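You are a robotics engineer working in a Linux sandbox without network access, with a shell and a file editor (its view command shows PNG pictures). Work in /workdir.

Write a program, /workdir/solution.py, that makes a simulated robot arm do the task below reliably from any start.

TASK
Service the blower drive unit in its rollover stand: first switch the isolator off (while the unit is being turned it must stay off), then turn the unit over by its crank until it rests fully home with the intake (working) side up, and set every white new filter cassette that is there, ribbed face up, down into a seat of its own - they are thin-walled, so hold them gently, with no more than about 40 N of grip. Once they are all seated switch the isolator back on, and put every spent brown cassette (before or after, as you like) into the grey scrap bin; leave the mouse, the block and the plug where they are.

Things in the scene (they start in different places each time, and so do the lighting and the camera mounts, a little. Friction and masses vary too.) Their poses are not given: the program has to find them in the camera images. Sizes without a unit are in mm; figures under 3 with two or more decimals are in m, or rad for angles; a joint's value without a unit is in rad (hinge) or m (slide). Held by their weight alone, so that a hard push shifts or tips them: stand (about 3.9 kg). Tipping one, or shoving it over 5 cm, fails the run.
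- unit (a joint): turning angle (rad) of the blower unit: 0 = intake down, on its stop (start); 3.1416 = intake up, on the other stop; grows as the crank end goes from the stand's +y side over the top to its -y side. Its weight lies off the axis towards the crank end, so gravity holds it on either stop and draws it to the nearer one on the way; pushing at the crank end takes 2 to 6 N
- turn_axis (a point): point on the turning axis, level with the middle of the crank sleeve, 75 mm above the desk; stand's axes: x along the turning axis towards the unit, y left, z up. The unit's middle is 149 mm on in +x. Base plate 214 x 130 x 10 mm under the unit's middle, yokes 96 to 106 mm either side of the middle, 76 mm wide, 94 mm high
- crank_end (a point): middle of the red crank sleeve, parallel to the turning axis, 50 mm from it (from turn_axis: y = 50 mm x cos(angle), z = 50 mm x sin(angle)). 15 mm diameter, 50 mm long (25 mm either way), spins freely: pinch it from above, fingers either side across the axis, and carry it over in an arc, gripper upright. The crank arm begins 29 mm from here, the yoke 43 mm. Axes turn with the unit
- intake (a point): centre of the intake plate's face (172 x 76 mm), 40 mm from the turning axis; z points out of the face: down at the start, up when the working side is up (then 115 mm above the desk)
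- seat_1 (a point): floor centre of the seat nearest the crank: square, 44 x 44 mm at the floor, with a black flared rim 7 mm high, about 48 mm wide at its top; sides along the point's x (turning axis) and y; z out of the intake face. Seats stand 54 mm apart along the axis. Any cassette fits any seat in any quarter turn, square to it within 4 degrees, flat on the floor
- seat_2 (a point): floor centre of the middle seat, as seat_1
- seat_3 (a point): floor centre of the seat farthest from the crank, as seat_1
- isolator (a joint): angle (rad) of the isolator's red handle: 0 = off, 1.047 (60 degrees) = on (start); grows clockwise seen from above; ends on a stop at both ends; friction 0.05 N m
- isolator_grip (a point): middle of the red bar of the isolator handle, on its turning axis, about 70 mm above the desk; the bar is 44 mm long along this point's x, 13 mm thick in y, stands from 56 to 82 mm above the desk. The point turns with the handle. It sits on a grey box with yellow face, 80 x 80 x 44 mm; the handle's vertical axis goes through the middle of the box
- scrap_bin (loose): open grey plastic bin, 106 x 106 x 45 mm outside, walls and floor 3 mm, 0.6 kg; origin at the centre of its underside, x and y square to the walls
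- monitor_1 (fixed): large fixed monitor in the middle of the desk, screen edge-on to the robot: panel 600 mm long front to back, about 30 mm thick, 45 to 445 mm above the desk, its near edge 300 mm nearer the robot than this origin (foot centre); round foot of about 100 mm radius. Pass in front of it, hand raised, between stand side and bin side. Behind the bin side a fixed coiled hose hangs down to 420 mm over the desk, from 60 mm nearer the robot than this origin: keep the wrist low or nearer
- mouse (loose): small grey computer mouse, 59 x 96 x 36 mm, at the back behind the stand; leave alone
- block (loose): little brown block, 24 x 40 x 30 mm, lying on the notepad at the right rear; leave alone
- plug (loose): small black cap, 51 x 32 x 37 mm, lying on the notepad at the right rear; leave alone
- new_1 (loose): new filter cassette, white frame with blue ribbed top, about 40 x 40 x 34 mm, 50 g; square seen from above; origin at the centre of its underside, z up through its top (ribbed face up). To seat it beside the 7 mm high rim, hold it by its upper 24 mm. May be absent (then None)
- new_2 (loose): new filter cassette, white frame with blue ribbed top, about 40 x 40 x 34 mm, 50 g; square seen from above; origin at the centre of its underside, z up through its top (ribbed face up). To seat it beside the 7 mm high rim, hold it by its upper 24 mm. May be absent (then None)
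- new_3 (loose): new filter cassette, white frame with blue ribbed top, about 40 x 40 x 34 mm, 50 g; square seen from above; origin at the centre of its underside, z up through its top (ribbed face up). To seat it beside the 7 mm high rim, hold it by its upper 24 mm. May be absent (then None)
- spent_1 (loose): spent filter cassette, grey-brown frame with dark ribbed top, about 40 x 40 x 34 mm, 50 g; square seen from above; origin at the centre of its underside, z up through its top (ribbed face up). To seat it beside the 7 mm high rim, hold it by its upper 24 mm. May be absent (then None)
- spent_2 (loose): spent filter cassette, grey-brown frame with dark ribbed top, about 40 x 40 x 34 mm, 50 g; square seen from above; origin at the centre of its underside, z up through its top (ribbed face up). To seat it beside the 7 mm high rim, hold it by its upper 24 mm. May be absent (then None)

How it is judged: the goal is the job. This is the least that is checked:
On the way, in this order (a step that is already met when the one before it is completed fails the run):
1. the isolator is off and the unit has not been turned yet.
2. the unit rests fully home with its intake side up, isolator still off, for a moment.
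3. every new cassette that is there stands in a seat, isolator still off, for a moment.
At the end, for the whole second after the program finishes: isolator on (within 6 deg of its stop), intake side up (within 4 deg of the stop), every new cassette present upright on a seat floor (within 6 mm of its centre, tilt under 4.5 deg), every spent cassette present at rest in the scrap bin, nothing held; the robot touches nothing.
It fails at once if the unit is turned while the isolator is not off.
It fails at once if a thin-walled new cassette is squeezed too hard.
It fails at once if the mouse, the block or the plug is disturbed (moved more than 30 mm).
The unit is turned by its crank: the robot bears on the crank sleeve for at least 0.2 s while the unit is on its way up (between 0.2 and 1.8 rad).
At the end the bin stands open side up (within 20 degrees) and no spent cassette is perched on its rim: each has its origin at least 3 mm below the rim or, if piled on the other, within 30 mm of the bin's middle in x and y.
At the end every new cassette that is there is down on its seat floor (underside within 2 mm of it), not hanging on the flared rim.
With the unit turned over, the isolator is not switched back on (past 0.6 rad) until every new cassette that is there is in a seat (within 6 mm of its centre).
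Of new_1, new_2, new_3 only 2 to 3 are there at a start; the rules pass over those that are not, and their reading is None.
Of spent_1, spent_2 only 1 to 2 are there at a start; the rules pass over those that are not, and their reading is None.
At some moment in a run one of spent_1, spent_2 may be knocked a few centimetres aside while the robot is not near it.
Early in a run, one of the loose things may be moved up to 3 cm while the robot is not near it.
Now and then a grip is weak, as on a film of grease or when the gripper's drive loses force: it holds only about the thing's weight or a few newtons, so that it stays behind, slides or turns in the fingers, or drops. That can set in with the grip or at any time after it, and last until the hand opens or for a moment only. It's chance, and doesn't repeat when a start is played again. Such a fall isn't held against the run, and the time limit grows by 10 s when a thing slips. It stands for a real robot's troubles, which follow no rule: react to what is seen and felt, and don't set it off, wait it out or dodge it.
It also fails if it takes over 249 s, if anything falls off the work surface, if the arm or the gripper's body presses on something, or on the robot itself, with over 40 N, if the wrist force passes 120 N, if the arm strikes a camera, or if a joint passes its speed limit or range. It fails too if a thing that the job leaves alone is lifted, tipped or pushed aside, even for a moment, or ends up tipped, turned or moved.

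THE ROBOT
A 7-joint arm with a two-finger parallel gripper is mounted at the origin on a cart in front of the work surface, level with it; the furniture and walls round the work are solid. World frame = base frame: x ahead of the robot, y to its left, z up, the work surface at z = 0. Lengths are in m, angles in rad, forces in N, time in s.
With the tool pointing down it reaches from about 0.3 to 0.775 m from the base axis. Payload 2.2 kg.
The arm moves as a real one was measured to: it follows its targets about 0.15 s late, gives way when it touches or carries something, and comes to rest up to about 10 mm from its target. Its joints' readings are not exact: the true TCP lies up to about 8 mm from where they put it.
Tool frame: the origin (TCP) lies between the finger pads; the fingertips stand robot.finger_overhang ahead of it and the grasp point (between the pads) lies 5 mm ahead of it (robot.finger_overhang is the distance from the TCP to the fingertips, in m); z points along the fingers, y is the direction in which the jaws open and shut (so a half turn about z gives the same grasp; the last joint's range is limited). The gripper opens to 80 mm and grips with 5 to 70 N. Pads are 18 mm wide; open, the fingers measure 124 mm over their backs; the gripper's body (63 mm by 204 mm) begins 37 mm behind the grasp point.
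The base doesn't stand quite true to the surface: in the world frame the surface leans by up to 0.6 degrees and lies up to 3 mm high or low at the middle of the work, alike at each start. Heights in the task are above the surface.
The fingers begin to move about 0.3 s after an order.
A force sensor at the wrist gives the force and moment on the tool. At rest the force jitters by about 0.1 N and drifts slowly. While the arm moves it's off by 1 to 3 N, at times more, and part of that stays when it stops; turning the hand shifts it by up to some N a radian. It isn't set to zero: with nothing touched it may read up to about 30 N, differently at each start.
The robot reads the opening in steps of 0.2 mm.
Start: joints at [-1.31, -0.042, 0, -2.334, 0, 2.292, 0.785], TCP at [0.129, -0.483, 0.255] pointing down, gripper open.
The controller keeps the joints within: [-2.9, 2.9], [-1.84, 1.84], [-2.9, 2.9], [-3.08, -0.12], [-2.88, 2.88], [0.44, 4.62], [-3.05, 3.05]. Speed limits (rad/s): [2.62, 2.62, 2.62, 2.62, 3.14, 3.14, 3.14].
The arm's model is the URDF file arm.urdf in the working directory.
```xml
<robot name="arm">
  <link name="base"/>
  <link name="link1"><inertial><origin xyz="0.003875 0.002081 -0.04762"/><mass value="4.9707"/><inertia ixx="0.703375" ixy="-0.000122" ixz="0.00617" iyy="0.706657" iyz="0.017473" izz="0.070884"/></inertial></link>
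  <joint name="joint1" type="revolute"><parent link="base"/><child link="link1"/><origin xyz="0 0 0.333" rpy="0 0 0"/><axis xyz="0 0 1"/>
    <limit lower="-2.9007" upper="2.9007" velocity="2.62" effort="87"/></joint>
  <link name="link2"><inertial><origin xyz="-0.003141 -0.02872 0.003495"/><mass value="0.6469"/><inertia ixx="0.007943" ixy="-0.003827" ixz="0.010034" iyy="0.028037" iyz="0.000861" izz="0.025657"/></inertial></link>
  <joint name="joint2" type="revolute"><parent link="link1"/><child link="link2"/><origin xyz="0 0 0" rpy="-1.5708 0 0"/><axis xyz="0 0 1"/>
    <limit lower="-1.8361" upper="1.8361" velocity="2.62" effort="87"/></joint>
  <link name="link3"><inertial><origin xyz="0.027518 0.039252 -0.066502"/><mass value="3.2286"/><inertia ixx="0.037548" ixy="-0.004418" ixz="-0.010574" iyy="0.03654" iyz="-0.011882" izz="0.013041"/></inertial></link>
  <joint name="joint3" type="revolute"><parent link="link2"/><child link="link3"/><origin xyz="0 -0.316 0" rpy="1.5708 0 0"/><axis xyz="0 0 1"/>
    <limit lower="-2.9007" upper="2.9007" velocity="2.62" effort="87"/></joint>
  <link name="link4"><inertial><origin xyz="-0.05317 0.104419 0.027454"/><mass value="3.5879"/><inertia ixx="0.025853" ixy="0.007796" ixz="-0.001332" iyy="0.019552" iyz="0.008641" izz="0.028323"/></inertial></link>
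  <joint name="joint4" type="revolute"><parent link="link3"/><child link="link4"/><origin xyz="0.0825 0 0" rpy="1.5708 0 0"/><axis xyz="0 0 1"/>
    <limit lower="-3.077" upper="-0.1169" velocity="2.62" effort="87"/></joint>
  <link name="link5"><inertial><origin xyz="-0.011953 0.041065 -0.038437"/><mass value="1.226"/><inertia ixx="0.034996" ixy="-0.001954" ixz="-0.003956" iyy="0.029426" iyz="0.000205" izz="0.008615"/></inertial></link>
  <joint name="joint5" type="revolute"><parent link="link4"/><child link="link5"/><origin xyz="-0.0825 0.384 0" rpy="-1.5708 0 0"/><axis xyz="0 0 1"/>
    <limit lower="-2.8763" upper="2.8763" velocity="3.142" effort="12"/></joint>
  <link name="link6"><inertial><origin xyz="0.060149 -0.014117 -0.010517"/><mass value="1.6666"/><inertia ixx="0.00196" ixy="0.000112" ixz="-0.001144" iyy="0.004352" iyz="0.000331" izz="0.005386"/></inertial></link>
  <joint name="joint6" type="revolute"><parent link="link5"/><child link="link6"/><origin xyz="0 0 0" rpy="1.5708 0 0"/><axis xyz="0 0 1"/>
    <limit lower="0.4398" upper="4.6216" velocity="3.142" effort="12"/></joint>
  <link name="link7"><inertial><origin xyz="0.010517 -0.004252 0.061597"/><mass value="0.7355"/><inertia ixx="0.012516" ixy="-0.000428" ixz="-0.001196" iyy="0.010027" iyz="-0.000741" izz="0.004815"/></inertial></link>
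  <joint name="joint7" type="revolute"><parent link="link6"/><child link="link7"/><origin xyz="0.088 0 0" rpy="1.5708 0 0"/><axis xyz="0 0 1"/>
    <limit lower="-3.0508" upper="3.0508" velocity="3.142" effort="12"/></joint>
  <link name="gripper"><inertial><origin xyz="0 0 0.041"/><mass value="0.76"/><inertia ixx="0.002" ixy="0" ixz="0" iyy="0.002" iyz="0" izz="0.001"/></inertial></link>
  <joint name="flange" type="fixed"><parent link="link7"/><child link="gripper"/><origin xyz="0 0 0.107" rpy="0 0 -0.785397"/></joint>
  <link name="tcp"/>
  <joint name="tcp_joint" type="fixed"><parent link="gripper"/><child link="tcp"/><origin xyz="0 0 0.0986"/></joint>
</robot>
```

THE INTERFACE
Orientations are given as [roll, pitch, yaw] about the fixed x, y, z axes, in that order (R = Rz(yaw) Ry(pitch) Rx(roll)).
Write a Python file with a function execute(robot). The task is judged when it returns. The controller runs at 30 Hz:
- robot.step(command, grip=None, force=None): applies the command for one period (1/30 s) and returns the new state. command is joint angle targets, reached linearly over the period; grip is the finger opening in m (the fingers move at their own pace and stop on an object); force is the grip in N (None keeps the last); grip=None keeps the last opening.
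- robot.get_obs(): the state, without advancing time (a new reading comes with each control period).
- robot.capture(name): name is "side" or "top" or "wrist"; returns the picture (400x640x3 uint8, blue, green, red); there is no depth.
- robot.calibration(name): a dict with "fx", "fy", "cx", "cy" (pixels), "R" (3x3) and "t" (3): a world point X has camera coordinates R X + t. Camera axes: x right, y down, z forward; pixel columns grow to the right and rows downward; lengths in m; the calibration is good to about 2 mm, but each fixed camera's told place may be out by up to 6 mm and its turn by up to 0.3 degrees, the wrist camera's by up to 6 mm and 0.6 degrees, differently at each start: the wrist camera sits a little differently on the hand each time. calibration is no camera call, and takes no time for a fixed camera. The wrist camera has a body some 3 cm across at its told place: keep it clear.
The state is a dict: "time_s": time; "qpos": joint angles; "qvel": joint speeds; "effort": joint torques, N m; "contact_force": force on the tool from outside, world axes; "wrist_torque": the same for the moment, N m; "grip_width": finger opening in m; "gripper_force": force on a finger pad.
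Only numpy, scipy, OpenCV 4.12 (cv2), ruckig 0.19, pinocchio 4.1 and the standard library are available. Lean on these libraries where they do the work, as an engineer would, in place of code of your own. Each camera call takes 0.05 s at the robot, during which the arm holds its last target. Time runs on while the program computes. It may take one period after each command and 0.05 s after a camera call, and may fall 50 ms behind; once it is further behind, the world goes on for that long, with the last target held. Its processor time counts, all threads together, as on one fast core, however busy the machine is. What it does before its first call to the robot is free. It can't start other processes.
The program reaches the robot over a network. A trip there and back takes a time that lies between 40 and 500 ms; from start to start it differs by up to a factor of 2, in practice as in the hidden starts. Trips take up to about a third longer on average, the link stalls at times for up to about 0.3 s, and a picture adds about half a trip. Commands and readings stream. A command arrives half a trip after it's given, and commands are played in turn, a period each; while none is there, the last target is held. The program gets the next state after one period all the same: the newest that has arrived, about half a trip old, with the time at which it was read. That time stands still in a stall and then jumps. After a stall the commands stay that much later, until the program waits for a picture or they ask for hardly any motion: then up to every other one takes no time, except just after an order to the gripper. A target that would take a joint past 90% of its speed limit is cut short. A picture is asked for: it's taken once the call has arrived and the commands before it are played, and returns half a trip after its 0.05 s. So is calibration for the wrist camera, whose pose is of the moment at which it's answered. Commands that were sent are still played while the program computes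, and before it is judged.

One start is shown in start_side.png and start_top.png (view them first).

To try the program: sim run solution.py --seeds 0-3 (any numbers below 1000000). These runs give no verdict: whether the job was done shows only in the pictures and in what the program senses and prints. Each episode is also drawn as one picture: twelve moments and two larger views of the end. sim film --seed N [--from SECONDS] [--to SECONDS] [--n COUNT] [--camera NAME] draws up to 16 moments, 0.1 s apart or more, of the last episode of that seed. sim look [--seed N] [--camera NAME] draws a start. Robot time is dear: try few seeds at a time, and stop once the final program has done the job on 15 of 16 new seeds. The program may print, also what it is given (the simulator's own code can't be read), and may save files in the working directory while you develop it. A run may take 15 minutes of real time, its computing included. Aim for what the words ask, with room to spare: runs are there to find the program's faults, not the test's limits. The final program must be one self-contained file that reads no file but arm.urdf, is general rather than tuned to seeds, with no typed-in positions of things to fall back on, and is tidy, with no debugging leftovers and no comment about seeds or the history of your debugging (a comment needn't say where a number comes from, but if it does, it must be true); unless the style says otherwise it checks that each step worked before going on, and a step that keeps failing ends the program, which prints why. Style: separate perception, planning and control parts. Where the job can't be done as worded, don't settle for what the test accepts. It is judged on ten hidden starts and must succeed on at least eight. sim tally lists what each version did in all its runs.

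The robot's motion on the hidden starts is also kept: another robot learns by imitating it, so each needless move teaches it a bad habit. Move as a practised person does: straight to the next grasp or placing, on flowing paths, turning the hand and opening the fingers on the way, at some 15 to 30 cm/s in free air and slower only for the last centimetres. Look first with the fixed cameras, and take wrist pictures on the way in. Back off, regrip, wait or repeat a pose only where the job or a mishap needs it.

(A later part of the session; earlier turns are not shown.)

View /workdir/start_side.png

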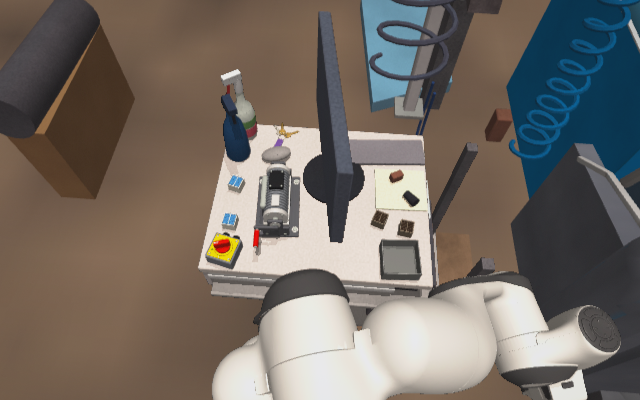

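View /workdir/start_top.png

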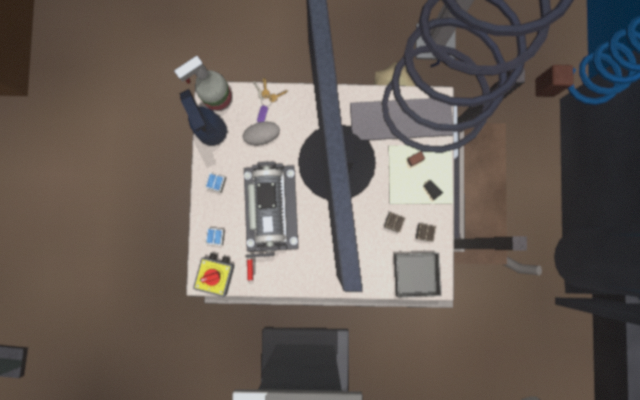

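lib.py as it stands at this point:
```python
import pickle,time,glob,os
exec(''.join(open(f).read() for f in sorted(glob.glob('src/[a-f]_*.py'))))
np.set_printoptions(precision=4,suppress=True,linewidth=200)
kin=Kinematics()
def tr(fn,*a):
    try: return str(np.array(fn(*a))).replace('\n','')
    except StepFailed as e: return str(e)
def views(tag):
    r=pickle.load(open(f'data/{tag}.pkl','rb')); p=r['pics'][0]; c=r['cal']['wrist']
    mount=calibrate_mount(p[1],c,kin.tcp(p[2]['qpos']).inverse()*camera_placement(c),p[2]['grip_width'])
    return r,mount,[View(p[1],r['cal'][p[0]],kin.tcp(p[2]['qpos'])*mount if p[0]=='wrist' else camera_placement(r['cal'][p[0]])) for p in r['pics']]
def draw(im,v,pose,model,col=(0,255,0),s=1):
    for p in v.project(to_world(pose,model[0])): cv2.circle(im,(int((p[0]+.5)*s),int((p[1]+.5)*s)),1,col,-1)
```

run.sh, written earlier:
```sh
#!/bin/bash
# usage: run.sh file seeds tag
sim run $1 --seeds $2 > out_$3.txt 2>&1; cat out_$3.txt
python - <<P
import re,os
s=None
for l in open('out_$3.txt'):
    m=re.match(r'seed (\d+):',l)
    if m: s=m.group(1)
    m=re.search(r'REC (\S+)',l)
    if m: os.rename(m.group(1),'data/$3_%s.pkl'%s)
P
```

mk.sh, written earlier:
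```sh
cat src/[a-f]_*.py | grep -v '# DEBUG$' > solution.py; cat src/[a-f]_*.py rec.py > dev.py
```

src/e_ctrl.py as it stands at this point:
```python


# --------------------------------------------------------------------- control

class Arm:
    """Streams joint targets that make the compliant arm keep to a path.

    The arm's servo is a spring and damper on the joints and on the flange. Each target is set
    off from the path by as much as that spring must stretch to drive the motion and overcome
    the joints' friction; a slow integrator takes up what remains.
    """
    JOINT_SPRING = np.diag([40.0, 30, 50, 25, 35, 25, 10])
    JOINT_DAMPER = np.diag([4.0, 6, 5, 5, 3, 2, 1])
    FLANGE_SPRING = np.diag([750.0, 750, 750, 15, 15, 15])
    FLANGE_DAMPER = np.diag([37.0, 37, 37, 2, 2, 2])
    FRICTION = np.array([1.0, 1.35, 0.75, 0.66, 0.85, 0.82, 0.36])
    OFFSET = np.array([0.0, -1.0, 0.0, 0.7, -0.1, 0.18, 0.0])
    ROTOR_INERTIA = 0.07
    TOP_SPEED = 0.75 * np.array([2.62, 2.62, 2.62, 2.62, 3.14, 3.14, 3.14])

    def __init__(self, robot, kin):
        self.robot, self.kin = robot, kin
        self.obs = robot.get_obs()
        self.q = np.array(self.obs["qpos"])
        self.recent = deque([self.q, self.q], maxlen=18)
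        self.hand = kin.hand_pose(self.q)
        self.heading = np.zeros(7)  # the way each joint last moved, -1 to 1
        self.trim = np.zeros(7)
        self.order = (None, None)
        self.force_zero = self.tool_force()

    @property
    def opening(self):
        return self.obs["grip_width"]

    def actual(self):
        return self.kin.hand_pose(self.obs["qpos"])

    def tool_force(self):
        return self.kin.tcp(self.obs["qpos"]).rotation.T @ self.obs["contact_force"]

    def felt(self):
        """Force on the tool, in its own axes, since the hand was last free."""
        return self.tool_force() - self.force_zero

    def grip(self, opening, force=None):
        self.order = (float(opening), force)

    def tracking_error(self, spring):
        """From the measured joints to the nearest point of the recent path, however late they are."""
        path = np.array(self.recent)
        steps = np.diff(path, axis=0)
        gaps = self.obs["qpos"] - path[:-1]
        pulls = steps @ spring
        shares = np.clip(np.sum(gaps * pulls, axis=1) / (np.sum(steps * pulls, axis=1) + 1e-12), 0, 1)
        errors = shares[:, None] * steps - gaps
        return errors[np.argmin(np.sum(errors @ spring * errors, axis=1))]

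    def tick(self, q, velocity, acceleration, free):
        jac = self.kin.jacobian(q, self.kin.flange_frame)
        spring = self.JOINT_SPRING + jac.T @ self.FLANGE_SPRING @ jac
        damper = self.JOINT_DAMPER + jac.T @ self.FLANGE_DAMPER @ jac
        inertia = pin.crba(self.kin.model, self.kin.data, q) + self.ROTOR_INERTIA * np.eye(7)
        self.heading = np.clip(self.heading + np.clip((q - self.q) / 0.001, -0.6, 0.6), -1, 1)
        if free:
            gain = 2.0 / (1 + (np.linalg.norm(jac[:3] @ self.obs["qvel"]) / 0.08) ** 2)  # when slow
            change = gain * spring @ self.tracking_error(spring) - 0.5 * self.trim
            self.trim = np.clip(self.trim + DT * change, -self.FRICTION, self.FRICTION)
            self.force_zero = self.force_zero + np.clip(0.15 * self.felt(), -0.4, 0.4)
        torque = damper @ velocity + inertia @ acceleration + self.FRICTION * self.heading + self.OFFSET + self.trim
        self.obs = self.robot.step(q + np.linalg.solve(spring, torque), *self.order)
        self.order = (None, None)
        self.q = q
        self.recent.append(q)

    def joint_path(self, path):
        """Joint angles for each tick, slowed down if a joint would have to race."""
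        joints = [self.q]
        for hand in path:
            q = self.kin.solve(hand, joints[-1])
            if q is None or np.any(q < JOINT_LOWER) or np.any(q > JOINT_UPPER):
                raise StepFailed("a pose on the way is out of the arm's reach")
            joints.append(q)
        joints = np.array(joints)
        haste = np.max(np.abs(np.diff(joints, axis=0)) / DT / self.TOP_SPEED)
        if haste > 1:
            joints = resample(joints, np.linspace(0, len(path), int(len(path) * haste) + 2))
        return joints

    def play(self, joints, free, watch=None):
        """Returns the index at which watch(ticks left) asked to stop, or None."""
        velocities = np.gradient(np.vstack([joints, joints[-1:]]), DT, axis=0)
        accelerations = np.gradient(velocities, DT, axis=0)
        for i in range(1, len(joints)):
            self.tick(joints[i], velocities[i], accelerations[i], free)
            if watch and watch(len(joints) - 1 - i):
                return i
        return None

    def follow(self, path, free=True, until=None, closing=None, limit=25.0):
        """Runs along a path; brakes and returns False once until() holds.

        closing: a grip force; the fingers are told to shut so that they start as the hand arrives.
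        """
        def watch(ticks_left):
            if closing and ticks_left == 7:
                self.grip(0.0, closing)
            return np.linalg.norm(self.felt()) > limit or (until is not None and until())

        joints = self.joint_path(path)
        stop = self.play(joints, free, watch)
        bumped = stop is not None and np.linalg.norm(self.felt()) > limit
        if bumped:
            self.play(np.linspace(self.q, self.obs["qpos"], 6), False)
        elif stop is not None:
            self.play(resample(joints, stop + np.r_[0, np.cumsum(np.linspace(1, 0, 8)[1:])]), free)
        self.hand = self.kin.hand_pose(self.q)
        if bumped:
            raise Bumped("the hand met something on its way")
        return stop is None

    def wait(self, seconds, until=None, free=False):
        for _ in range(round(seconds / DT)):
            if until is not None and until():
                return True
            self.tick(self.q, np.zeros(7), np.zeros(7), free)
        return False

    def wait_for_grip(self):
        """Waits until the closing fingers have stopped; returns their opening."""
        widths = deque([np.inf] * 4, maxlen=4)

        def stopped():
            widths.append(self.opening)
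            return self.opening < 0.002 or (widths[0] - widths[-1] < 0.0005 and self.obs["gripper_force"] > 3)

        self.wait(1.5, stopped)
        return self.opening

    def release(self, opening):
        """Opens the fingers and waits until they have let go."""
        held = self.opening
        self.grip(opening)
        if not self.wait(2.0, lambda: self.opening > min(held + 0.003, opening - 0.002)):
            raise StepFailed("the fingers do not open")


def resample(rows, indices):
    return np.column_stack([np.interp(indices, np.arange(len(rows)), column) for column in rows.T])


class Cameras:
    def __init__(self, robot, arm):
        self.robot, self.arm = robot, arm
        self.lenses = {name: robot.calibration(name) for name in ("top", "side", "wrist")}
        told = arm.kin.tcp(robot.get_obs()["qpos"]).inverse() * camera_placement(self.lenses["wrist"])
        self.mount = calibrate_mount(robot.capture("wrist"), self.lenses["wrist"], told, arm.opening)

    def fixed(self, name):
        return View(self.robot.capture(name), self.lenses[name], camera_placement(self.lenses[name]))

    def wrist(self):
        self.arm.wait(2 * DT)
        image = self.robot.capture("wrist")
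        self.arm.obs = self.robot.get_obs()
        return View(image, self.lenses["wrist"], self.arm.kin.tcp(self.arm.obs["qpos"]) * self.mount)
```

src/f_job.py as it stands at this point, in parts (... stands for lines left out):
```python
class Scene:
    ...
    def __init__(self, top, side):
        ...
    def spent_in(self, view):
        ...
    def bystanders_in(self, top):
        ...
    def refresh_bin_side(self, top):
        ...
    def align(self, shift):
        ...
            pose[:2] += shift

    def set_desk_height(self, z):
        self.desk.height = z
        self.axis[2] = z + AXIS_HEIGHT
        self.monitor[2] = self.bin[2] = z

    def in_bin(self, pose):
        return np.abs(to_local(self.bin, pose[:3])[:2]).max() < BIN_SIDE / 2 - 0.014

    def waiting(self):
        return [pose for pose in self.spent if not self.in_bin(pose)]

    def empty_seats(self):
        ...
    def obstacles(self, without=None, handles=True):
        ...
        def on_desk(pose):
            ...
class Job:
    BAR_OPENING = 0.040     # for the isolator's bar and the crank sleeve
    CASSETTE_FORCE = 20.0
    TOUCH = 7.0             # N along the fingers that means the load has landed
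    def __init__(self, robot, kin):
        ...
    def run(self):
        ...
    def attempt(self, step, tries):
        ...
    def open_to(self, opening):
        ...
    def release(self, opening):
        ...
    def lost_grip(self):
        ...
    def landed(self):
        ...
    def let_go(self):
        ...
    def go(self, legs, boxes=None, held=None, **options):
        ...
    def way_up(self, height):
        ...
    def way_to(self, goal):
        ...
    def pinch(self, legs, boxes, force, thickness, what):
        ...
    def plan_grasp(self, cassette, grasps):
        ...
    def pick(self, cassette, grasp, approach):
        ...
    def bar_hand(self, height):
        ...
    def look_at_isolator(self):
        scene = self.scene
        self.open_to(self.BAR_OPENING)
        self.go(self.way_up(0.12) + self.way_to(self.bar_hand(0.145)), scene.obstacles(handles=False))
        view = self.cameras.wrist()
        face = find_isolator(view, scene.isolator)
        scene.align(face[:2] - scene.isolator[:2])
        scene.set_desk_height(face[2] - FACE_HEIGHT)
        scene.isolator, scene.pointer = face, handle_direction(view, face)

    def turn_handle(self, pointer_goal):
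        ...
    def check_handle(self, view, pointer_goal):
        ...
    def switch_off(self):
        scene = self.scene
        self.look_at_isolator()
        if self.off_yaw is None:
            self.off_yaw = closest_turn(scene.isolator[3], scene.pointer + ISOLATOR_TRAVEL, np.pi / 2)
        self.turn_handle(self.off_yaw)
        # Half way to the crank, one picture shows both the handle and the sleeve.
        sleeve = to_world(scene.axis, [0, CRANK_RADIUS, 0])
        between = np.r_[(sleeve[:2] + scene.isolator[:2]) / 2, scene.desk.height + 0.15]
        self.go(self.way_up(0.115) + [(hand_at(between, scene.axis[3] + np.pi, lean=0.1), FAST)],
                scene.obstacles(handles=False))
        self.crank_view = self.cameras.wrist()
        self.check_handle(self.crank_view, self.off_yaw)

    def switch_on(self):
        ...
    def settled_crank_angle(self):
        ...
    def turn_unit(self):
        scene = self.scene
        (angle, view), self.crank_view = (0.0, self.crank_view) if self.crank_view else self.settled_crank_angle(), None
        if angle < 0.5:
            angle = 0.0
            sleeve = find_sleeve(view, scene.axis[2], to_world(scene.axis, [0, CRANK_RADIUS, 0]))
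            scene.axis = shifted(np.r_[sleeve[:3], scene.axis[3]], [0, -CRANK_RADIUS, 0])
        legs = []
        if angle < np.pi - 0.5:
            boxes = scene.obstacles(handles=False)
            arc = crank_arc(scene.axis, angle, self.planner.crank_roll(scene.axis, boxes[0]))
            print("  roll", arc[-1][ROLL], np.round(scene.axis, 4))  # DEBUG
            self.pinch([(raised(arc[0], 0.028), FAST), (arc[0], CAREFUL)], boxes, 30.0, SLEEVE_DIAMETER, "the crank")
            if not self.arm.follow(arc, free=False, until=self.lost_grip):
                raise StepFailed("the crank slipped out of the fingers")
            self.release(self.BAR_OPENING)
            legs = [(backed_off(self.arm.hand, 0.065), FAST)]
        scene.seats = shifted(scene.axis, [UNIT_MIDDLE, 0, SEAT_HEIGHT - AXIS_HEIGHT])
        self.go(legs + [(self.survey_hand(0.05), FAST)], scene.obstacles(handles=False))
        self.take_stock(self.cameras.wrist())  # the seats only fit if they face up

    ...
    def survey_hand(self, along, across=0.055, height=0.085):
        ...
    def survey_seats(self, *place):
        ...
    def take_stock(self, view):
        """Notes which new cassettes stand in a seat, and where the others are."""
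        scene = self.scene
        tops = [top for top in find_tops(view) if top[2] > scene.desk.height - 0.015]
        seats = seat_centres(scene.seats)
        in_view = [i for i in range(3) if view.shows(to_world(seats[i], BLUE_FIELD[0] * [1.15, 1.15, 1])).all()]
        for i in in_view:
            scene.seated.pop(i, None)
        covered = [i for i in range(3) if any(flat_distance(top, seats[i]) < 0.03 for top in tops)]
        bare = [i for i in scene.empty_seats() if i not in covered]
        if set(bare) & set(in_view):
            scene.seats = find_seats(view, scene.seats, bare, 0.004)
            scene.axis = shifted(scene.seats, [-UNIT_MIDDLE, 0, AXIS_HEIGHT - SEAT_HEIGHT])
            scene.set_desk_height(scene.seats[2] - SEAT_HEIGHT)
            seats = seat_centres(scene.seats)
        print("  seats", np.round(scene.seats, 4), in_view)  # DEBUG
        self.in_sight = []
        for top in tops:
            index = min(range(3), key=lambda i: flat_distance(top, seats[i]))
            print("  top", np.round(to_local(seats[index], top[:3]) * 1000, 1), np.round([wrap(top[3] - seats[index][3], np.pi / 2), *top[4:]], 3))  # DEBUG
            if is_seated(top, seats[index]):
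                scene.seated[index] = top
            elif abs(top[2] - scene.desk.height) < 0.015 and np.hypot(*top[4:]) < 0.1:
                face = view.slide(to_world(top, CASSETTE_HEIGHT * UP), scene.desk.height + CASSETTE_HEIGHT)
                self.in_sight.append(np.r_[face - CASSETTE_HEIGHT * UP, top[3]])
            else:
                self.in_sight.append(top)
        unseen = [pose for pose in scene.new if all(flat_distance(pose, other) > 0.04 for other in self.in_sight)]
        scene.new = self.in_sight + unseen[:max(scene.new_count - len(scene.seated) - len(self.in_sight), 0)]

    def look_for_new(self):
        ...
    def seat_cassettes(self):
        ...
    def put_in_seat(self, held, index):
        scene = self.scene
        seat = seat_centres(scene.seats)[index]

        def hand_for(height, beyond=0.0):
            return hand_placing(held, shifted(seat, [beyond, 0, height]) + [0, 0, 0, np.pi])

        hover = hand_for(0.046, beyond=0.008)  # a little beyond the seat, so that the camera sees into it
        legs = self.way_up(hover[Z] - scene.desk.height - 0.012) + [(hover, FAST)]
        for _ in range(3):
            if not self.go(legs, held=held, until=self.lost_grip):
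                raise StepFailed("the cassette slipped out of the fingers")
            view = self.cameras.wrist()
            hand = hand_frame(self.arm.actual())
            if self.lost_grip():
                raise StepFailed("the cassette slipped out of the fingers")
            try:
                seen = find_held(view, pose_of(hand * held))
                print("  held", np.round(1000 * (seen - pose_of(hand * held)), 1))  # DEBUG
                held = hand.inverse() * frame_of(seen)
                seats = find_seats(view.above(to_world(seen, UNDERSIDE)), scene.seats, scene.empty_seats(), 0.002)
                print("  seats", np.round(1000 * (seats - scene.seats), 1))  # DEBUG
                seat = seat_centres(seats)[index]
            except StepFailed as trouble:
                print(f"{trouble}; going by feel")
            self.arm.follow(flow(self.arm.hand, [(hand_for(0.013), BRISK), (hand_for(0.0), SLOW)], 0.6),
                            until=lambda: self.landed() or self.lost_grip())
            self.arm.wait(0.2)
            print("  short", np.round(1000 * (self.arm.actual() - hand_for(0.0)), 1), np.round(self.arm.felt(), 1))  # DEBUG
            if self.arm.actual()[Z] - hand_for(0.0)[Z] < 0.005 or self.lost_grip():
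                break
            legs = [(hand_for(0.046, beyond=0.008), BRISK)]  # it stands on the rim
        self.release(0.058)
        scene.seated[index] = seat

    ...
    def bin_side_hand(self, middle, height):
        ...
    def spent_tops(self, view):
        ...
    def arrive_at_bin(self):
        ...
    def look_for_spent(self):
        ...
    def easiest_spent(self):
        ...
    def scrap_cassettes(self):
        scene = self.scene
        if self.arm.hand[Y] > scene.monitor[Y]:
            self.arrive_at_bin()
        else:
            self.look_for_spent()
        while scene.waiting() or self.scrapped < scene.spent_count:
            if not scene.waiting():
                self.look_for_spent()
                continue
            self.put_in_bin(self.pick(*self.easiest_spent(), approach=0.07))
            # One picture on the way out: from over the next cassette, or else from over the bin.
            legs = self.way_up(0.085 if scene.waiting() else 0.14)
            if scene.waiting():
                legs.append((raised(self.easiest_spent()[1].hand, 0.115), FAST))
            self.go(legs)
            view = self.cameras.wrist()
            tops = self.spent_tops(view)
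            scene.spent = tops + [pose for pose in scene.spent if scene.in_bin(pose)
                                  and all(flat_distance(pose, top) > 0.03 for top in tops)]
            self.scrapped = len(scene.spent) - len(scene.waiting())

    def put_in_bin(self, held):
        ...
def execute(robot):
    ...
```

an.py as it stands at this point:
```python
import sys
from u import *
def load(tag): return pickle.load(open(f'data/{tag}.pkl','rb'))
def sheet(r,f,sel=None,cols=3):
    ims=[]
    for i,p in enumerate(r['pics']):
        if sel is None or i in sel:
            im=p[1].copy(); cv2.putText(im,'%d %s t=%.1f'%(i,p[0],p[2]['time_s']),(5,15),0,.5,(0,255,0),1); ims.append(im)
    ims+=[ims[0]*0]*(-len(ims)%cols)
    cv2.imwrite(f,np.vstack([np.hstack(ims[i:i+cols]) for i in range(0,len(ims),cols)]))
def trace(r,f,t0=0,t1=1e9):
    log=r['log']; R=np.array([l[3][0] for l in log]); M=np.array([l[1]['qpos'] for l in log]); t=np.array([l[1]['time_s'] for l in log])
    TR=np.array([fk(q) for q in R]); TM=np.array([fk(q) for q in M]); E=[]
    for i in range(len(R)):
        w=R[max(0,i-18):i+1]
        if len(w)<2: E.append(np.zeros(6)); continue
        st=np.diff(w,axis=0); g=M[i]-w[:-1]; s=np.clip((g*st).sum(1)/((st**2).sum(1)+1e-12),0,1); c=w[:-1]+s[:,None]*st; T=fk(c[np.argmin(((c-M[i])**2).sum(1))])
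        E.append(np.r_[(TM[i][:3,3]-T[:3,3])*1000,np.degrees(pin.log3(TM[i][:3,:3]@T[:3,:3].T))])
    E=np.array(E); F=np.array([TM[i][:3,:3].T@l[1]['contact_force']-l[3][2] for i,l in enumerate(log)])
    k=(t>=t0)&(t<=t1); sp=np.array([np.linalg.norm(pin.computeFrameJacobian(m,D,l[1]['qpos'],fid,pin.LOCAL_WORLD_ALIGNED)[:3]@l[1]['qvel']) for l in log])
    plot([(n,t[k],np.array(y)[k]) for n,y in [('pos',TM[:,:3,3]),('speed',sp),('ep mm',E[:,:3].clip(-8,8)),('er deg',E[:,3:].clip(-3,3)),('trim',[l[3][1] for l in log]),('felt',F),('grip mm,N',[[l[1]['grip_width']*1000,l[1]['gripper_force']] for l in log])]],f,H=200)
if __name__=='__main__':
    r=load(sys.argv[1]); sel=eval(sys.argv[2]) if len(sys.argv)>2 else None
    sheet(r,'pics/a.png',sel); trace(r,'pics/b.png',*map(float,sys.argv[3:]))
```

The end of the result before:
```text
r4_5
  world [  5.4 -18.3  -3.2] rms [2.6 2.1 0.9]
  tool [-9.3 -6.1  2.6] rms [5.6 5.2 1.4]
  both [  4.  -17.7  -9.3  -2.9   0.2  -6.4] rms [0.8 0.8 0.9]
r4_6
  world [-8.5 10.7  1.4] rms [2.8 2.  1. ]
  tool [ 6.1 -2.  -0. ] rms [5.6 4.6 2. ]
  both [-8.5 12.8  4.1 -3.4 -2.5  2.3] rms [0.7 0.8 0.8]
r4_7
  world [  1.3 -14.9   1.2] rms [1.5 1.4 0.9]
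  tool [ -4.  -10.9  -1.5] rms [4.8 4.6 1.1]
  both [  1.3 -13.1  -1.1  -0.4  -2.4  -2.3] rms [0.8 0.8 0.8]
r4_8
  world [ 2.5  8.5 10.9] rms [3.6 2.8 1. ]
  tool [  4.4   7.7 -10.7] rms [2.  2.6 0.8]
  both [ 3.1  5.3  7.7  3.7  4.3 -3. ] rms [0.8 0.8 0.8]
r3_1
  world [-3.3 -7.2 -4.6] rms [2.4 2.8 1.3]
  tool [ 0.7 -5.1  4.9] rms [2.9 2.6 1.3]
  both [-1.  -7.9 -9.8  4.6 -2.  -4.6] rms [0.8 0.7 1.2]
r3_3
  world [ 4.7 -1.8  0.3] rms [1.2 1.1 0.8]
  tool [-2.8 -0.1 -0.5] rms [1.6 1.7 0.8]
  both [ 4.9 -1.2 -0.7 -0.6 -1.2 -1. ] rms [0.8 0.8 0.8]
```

```bash
cd /workdir && python - <<'E'
import re
def sub(f,a,b):
    s=open(f).read(); assert s.count(a)==1,(f,a,s.count(a)); open(f,'w').write(s.replace(a,b))
f='src/e_ctrl.py'
sub(f,'self.force_zero = self.tool_force()\n','self.force_zero = np.array(self.obs["contact_force"])\n')
sub(f,'''    def tool_force(self):
        return self.kin.tcp(self.obs["qpos"]).rotation.T @ self.obs["contact_force"]

''','')
sub(f,'return self.tool_force() - self.force_zero','return self.kin.tcp(self.obs["qpos"]).rotation.T @ (self.obs["contact_force"] - self.force_zero)')
sub(f,'self.force_zero = self.force_zero + np.clip(0.15 * self.felt(), -0.4, 0.4)','self.force_zero += np.clip(0.15 * (self.obs["contact_force"] - self.force_zero), -0.25, 0.25)')
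f='src/f_job.py'
sub(f,'''        self.take_stock(self.cameras.wrist())  # the seats only fit if they face up
''','''        view = self.cameras.wrist()
        scene.place_seats(find_seats(view, scene.seats, scene.empty_seats(), 0.004))  # they only fit if they face up
        self.take_stock(view)
''')
sub(f,'''        covered = [i for i in range(3) if any(flat_distance(top, seats[i]) < 0.03 for top in tops)]
        bare = [i for i in scene.empty_seats() if i not in covered]
        if set(bare) & set(in_view):
            scene.seats = find_seats(view, scene.seats, bare, 0.004)
            scene.axis = shifted(scene.seats, [-UNIT_MIDDLE, 0, AXIS_HEIGHT - SEAT_HEIGHT])
            scene.set_desk_height(scene.seats[2] - SEAT_HEIGHT)
            seats = seat_centres(scene.seats)
''','')
sub(f,'''    def in_bin(self, pose):''','''    def place_seats(self, seats):
        self.seats = seats
        self.axis = shifted(seats, [-UNIT_MIDDLE, 0, AXIS_HEIGHT - SEAT_HEIGHT])
        self.set_desk_height(seats[2] - SEAT_HEIGHT)

    def in_bin(self, pose):''')
sub(f,'''            legs = self.way_up(0.085 if scene.waiting() else 0.14)
            if scene.waiting():
                legs.append((raised(self.easiest_spent()[1].hand, 0.115), FAST))
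            self.go(legs)
''','''            hand = self.easiest_spent()[1].hand if scene.waiting() else self.arm.hand
            self.go(self.way_up(0.085) + [(backed_off(raised(hand, 0.055), 0.065), FAST)])
''')
s=open('an.py').read().replace("TM[i][:3,:3].T@l[1]['contact_force']-l[3][2]","TM[i][:3,:3].T@(l[1]['contact_force']-l[3][2])"); open('an.py','w').write(s)
E
grep -h "seats \[0\|^seed\|   top" out_r4.txt | head -70
```

```text
seed 5: ran (51.13 s, 0.58 s of it while the program computed)
      seats [0.6063 0.0646 0.1259 0.1017] [1, 2]
      top [  24.7  142.8 -115.5] [ 0.118 -0.019 -0.003]
      seats [0.6065 0.0648 0.1259 0.1014] [0, 1, 2]
      top [ 1.3 -0.9 -0.4] [ 0.009 -0.004 -0.024]
      top [  -5.7  143.  -116.9] [-0.356 -0.015  0.017]
      seats [0.6071 0.0645 0.125  0.1042] [1, 2]
      top [ 0.4 -0.5  0.4] [ 0.005 -0.003 -0.016]
      seats [0.6071 0.0645 0.125  0.1042] [0, 1]
      top [ 0.4 -0.1  0.3] [ 0.005 -0.008 -0.019]
      top [ 1.   0.5 -0. ] [-0.    -0.    -0.013]
seed 6: ran (61.93 s, 0.44 s of it while the program computed)
      seats [0.606  0.0729 0.1257 0.0152] [1, 2]
      top [  19.4  143.1 -115.6] [ 0.021 -0.016 -0.009]
      seats [0.6061 0.0731 0.1262 0.016 ] [0, 1]
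      top [ 1.5 -0.9 -1.1] [ 0.004 -0.012 -0.02 ]
      top [  -9.8  135.6 -118.9] [ 0.059 -0.003 -0.012]
      seats [0.6061 0.0731 0.1262 0.016 ] [0]
      top [ 2.  -1.8 -1.2] [ 0.002 -0.011 -0.021]
seed 7: ran (57.37 s, 0.42 s of it while the program computed)
      seats [0.6061 0.0719 0.1253 0.0505] [1, 2]
      top [  22.9  139.1 -115.1] [ 0.059 -0.007 -0.02 ]
      seats [0.6062 0.0722 0.1257 0.0505] [0, 1]
      top [ 1.4 -1.3 -0.9] [ 0.004 -0.004 -0.021]
      top [  -6.3  135.3 -118.2] [-0.155 -0.008 -0.006]
      seats [0.6062 0.0722 0.1257 0.0505] []
      top [  -5.8  144.2 -117.2] [-0.142 -0.033  0.002]
      seats [0.6062 0.0722 0.1257 0.0505] [0]
      top [ 1.8 -0.6 -1. ] [ 0.002 -0.003 -0.018]
seed 8: ran (55.58 s, 0.52 s of it while the program computed)
      seats [0.6022 0.0768 0.1254 0.0555] [1, 2]
      top [  25.3  132.8 -113.7] [ 0.193 -0.02  -0.007]
      top [   7.4  141.  -114.6] [-0.239 -0.013  0.004]
      seats [0.6021 0.0763 0.124  0.0554] [1, 2]
      top [ 1.  -0.5  1.1] [ 0.008 -0.008 -0.015]
      top [   8.   140.6 -112.7] [-0.242 -0.019  0.012]
      seats [0.6022 0.0766 0.1235 0.058 ] [0, 1]
      top [ 1.9 -0.   1.7] [-0.002 -0.001 -0.016]
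      top [  -4.   133.7 -113.4] [-0.195  0.003  0.005]
      seats [0.6022 0.0766 0.1235 0.058 ] [0]
      top [ 2.5 -0.6  1.5] [ 0.007 -0.002 -0.016]
seed 5 drawn, picture: /workdir/pics/film_24_5.png
seed 6 drawn, picture: /workdir/pics/film_24_6.png
seed 7 drawn, picture: /workdir/pics/film_24_7.png
seed 8 drawn, picture: /workdir/pics/film_24_8.png
```

```bash
cd /workdir && python - <<'E'
def sub(f,a,b):
    s=open(f).read(); assert s.count(a)==1,(f,a,s.count(a)); open(f,'w').write(s.replace(a,b))
f='src/f_job.py'
sub(f,'''        seat = seat_centres(scene.seats)[index]

        def hand_for(height, beyond=0.0):
            return hand_placing(held, shifted(seat, [beyond, 0, height]) + [0, 0, 0, np.pi])
''','''        seats = scene.seats

        def hand_for(height, beyond=0.0):
            return hand_placing(held, shifted(seat_centres(seats)[index], [beyond, 0, height]) + [0, 0, 0, np.pi])
''')
sub(f,'''                seat = seat_centres(seats)[index]
''','')
sub(f,'''            if self.arm.actual()[Z] - hand_for(0.0)[Z] < 0.005 or self.lost_grip():
                break
''','''            if self.lost_grip():
                break
            if self.arm.actual()[Z] - hand_for(0.0)[Z] < 0.005:
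                scene.place_seats(np.r_[seats[:2], scene.seats[2], seats[3]])  # it went in, so that is where they are
                break
''')
sub(f,'        scene.seated[index] = seat\n','        scene.seated[index] = seat_centres(scene.seats)[index]\n')
E
sh mk.sh; ./run.sh dev.py 9-12 r5
```

```text
seed 9: ran (47.71 s, 0.38 s of it while the program computed)
  peaks (forces smoothed over 0.04 s; joint_speed as a share of its limit): {'wrist_N': 15.01, 'joint_speed': 0.55}
  printed:
      handle 0.025
      roll 0.0 [ 0.4576  0.0859  0.0829 -0.0452]
      seats [ 0.602   0.0766  0.1257 -0.0223] [1, 2]
      top [   9.6  136.9 -116.2] [ 0.125 -0.006 -0.009]
      top [  -1.7  143.9 -116.9] [ 0.001 -0.009  0.002]
      grasp [0.667 0.226 0.035 0.    0.1   3.244 0.   ] [-0.0014  0.0139  0.024 ] 0.08 [0.0079145] 0.011
      held [ 0.3 -0.5 -1.1 -0.1 10.4  9.6]
      seats [-0.2  0.1 -1.6  3.7]
      short [-0.  -0.2  0.4  0.2 -0.5 -0.2  0.4] [ 0.1  0.1 -2. ]
      seats [ 0.6018  0.0767  0.1257 -0.0186] [0, 1]
      top [ 1.3 -0.9 -0.7] [ 0.001 -0.008  0.007]
      top [  -0.8  144.4 -117.2] [-0.003 -0.012 -0.001]
      grasp [0.603 0.225 0.035 0.    0.1   3.12  0.   ] [0.0001 0.005  0.024 ] 0.066 [0.00836302] 0.065
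      held [-0.3 -0.3 -1.3  2.1  6.7 15.2]
      seats [ 0.6  0.9 -2.9  2.6]
      short [ 0.3  0.3  1.6  0.1 -2.2  0.2  0.5] [ 0.4  0.1 -2. ]
      seats [ 0.6024  0.0776  0.1257 -0.016 ] [0]
      top [ 1.6 -0.7 -1. ] [-0.002 -0.011  0.012]
      handle 0.027
      spent [[0.5195, -0.2768, 0.0102, 1.2535]]
      bin [ 0.442  -0.2931  0.0107 -0.062 ] [ 0.002  -0.0082 -0.     -0.0049] []
      grasp [ 0.52  -0.277  0.031  0.     0.     2.824  1.1  ] [0.    0.    0.021] 0.05 [0.00427066] 0.047
      place [0.442, -0.293, 0.039, 0.002, -0.0, 3.079, 1.1] [0.00699834]
      spent [[0.4439, -0.2923, 0.0117, 1.5312]]
    REC data/run199511432219.pkl
seed 10: ran (47.84 s, 0.39 s of it while the program computed)
  peaks (forces smoothed over 0.04 s; joint_speed as a share of its limit): {'wrist_N': 14.73, 'joint_speed': 0.54}
  printed:
      handle 0.023
      roll 0.35000000000000003 [0.4641 0.0659 0.0832 0.065 ]
      seats [0.6104 0.0728 0.1259 0.0803] [1, 2]
      top [  20.9  138.2 -116.8] [ 0.151 -0.017 -0.013]
      top [   2.3  146.8 -118.2] [ 0.118 -0.004 -0.016]
      grasp [0.67  0.23  0.035 0.    0.1   3.373 0.   ] [-0.0032  0.0136  0.024 ] 0.08 [0.00894538] 0.015
      held [ 0.1 -0.3 -1.4 -3.8 11.7 18.6]
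      seats [ 0.1 -0.2 -2.1  5.5]
      short [ 0.   0.1  0.9  0.  -1.3 -0.1  0.6] [ 0.3  0.1 -1.5]
      seats [0.6105 0.0726 0.1259 0.0858] [0, 1]
      top [ 1.1 -1.  -0.6] [-0.003 -0.009 -0.017]
      top [   3.1  147.  -118.3] [ 0.115 -0.006 -0.013]
      grasp [0.599 0.223 0.035 0.    0.1   3.342 0.   ] [-0.001   0.0049  0.024 ] 0.066 [0.00836765] 0.068
      held [-0.3 -0.2 -5.3 -4.1  5.  32.2]
      seats [ 0.9 -1.7 -2.6  2.4]
      short [ 0.1  0.5  1.2 -0.9 -1.2  0.2  4.3] [ 0.7 -0.1 -1.9]
      seats [0.6114 0.0709 0.1259 0.0882] [0]
      top [ 1.1 -0.2 -0.4] [-0.002 -0.002 -0.012]
      handle 0.012
      spent [[0.5606, -0.2401, 0.0112, 1.8017]]
      bin [ 0.4578 -0.2898  0.0109  0.0743] [ 0.0015 -0.0008 -0.     -0.0002] [[-0.002, -0.0098]]
      grasp [ 0.561 -0.24   0.034  0.     0.3    1.802  1.1  ] [0.     0.     0.0225] 0.058 [0.0066757] 0.043
      place [0.458, -0.29, 0.041, 0.001, 0.298, 1.645, 1.1] [0.00699929]
      spent [[0.4584, -0.2895, 0.0107, 1.6537]]
    REC data/run193417786868.pkl
seed 11: ran (2.02 s, 0.12 s of it while the program computed)
  peaks (forces smoothed over 0.04 s; joint_speed as a share of its limit): {'wrist_N': 0.06, 'joint_speed': 0.0}
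  printed:
    Stopped: cannot see the scrap bin
    REC data/run134101826304.pkl
seed 12: ran (54.04 s, 0.39 s of it while the program computed)
  peaks (forces smoothed over 0.04 s; joint_speed as a share of its limit): {'wrist_N': 14.63, 'joint_speed': 0.53}
  printed:
      handle 0.04
      roll 0.30000000000000004 [0.4521 0.0677 0.0833 0.0301]
      seats [0.5991 0.0685 0.1259 0.0472] [1, 2]
      top [  23.7  146.8 -116.6] [-0.079 -0.011  0.013]
      top [  12.9  148.  -117.5] [ 0.222 -0.016 -0.003]
      grasp [0.669 0.224 0.035 0.    0.1   3.11  0.   ] [0.0002 0.005  0.024 ] 0.066 [0.00900471] 0.009
      held [-1.4 -0.5 -1.3 -2.5 12.2 18.6]
      seats [-0.1 -0.1 -2.   5.7]
      short [ 0.1  0.2  0.9 -0.2 -1.6  0.   1.1] [ 0.5 -0.3 -1.3]
      seats [0.599  0.0684 0.1259 0.053 ] [0, 1]
      top [ 1.6 -1.  -0.6] [-0.003 -0.01  -0.02 ]
      top [  14.2  148.2 -117.5] [ 0.216 -0.016 -0.012]
      grasp [0.604 0.217 0.035 0.    0.22  3.411 0.   ] [0.    0.    0.024] 0.056 [0.00514934] 0.047
      held [-0.2 -0.3 -1.9 -1.2  8.5  3.6]
      seats [ 0.7  0.1 -3.4  4. ]
      short [ 0.3  0.1  1.4  0.  -2.1 -0.1  0.5] [ 0.5 -0.2 -1.6]
      seats [0.5997 0.0685 0.1259 0.057 ] [0]
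      top [ 1.3 -0.5 -0.5] [-0.002 -0.006 -0.011]
      handle 0.012
      spent [[0.6074, -0.2112, 0.0108, 0.5593], [0.5571, -0.3153, 0.0098, 1.9402]]
      bin [ 0.4504 -0.3094  0.0109 -0.0762] [ 0.0001 -0.     -0.     -0.0138] [[-0.0022, -0.009], [-0.0009, -0.0093]]
      grasp [ 0.557 -0.315  0.032  0.     0.3    1.94   1.1  ] [0.     0.     0.0225] 0.058 [0.00741688] 0.069
      place [0.449, -0.333, 0.041, 0.001, 0.298, 1.494, 1.1] [0.0065]
      spent [[0.6104, -0.2097, 0.0088, 0.5588]]
      grasp [ 0.61  -0.21   0.031  0.     0.3    2.13   1.1  ] [0.     0.     0.0225] 0.058 [0.00952149] 0.02
      place [0.452, -0.286, 0.041, 0.001, 0.297, 1.495, 1.1] [0.0065]
      spent [[0.4485, -0.3341, 0.0115, 1.4601], [0.4519, -0.2879, 0.0103, 2.9996]]
    REC data/run200381796610.pkl
seed 9 drawn, picture: /workdir/pics/film_28_9.png
seed 10 drawn, picture: /workdir/pics/film_28_10.png
seed 12 drawn, picture: /workdir/pics/film_28_12.png
4 run
```

```bash
cd /workdir && cat > t8.py <<'E'
from lib import *
r,m,V=views('r5_11')
print([p[0] for p in r['pics']])
top=V[1]; mon=find_monitor(top); print(mon)
cv2.imwrite('pics/a.png',np.vstack([cv2.resize(v.image,None,fx=2,fy=2,interpolation=cv2.INTER_CUBIC) for v in V[1:3]]))
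E
python t8.py; ls *.py data | head -80; cat t3.py
```

View /workdir/pics/a.png

```text
['wrist', 'top', 'side']
[ 0.4318 -0.1055 -0.      0.1382]
an.py
dev.py
ex.py
ex2_job.py
ex_base.py
lib.py
probe.py
rec.py
solution.py
t1.py
t2.py
t3.py
t4.py
t5.py
t6.py
t7.py
t8.py
u.py
v.py

data:
ex1.pkl
ex2_0.pkl
r1_0.pkl
r2_1.pkl
r2_2.pkl
r2_3.pkl
r2_4.pkl
r3_1.pkl
r3_3.pkl
r3_5.pkl
r4_5.pkl
r4_6.pkl
r4_7.pkl
r4_8.pkl
r5_10.pkl
r5_11.pkl
r5_12.pkl
r5_9.pkl
start0.pkl
start1.pkl
start2.pkl
start3.pkl
start4.pkl
start5.pkl
start6.pkl
start7.pkl
from lib import *
for f in sorted(glob.glob('data/start*.pkl')):
    d=pickle.load(open(f,'rb')); t=time.time()
    sc=Scene(*[View(*d[n],camera_placement(d[n][1])) for n in('top','side')]); t=time.time()-t
    pl=Planner(kin); q=np.array([0.3,0.3,0,-2.,0,2.3,-2]); print(f,round(t,2),len(sc.bystanders))
    for c in sc.new:
        t=time.time(); b=sc.obstacles(without=c); g=pl.best_grasp(new_cassette_grasps(c,sc.axis[3]+np.pi,np.array([0,1,0])),q,b); t=time.time()-t
        print('  new',to_local(sc.axis,c[:3])[:2],round(wrap(c[3]-sc.axis[3],np.pi/2),2),(g.hand[:3]-c[:3]),g.hand[3:6],round(g.opening,3),pl.hand_clearance([g.hand],g.opening,b),round(pl.arm_clearance([g.hand],q,b),3),round(t,3))
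    q=np.array([-1.35,1.1,1.1,-1.9,-1.3,2.1,-1])
    for c in sc.spent:
        t=time.time(); b=sc.obstacles(without=c); g=pl.best_grasp(spent_cassette_grasps(c,np.pi/2),q,b); t=time.time()-t
        print('  spent',c,g.hand[3:6],round(g.opening,3),pl.hand_clearance([g.hand],g.opening,b),round(pl.arm_clearance([g.hand],q,b),3),round(t,3))
```

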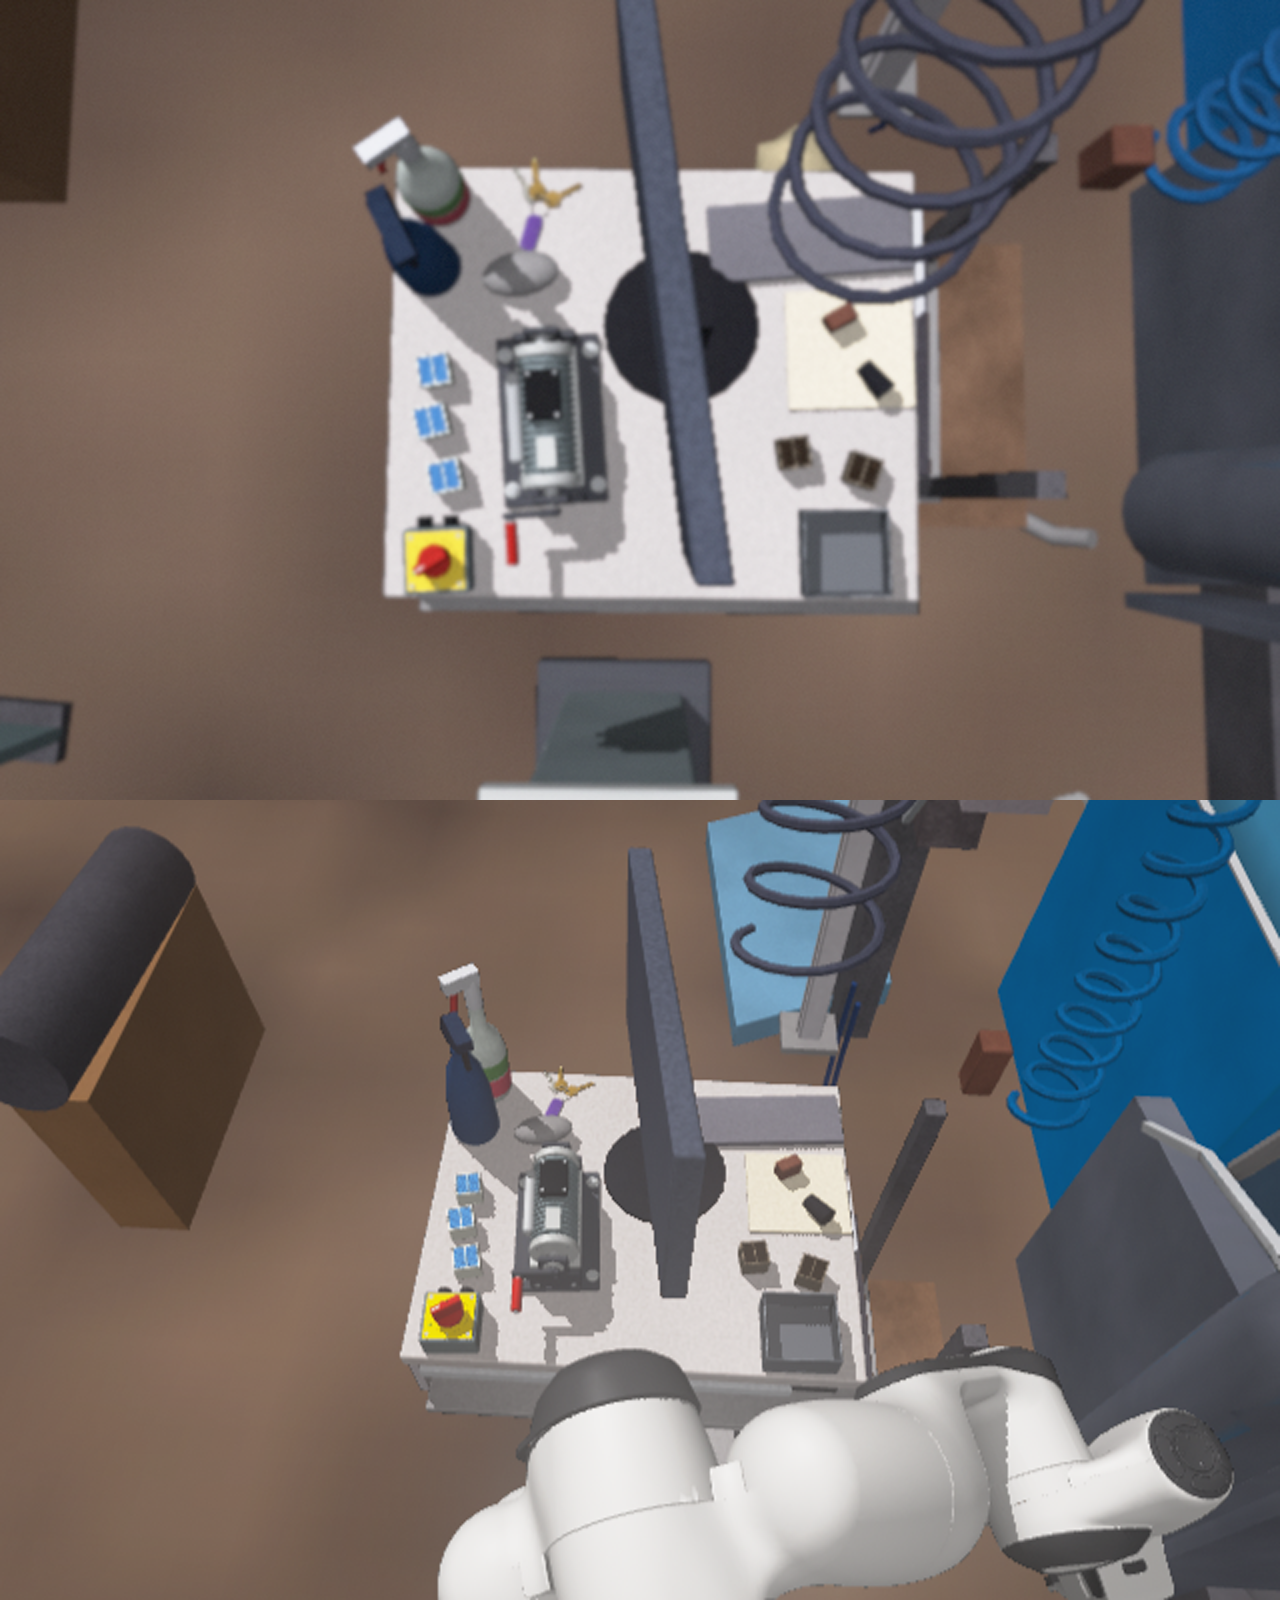

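```bash
cd /workdir && cat probe.py | head -30; cat >> t8.py <<'E'
view=top; near=shifted(mon,[0.05,-0.21,0])
plan = Plan(view, (near[0], near[1], BIN_HEIGHT), 0.2, 0.0025)
dark = darkness(plan.image)
x, y = np.meshgrid(*[np.arange(-32, 33) * plan.cell] * 2)
for yaw in np.radians(np.arange(-45, 45, 6)):
        ring = np.abs(np.dstack([x, y]) @ turn_z(yaw)[:2, :2]).max(axis=2) - BIN_SIDE / 2
        walls = np.abs(ring + 0.003) < 0.004
        beside = (np.abs(ring - 0.007) < 0.004) + 0.5 * (np.abs(ring + 0.018) < 0.004)
        match = cv2.filter2D(dark, -1, np.float32(walls / walls.sum() - beside / beside.sum()))
        _, score, _, pixel = cv2.minMaxLoc(match)
        print(round(yaw,2),round(score,2),plan.point(*pixel))
E
python t8.py
```

```text
import numpy as np, cv2, pickle, time, os
def execute(robot):
    d={}
    for n in ['side','top','wrist']:
        im=robot.capture(n); c=robot.calibration(n)
        d[n]=(im,c)
    d['obs']=robot.get_obs()
    d['side2']=robot.capture('side');d['top2']=robot.capture('top')
    f='data/s%d.pkl'%(time.time_ns()%10**13)
    print(f, d['obs']['time_s'], [(-d[n][1]['R'].T@d[n][1]['t']).round(3) for n in ['side','top','wrist']])
    pickle.dump(d,open(f,'wb'))
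['wrist', 'top', 'side']
[ 0.4318 -0.1055 -0.      0.1382]
-0.79 0.33 [ 0.6852 -0.1091  0.045 ]
-0.68 0.33 [ 0.6852 -0.1091  0.045 ]
-0.58 0.29 [ 0.6852 -0.1091  0.045 ]
-0.47 0.29 [ 0.6927 -0.1141  0.045 ]
-0.37 0.29 [ 0.6952 -0.1141  0.045 ]
-0.26 0.29 [ 0.6952 -0.1166  0.045 ]
-0.16 0.28 [ 0.7077 -0.1091  0.045 ]
-0.05 0.3 [ 0.4327 -0.2866  0.045 ]
0.05 0.32 [ 0.4327 -0.2866  0.045 ]
0.16 0.28 [ 0.7077 -0.1091  0.045 ]
0.26 0.28 [ 0.7077 -0.1091  0.045 ]
0.37 0.26 [ 0.6977 -0.1091  0.045 ]
0.47 0.27 [ 0.6877 -0.1091  0.045 ]
0.58 0.29 [ 0.6852 -0.1091  0.045 ]
0.68 0.33 [ 0.6852 -0.1091  0.045 ]
```

```bash
cd /workdir && cat > probe2.py <<'E'
import pickle, time
def execute(robot):
    d={}
    for n in ['side','top','wrist']:
        d[n]=(robot.capture(n),robot.calibration(n))
    d['obs']=robot.get_obs()
    f='data/s%d.pkl'%(time.time_ns()%10**13)
    print('REC',f)
    pickle.dump(d,open(f,'wb'))
E
time ./run.sh probe2.py 100-139 st | tail -3; ls data | grep -c st_
```

```text
  printed:
    REC data/s5320322855814.pkl
40 run
40

real	1m15.394s
user	0m0.075s
sys	0m0.028s
```

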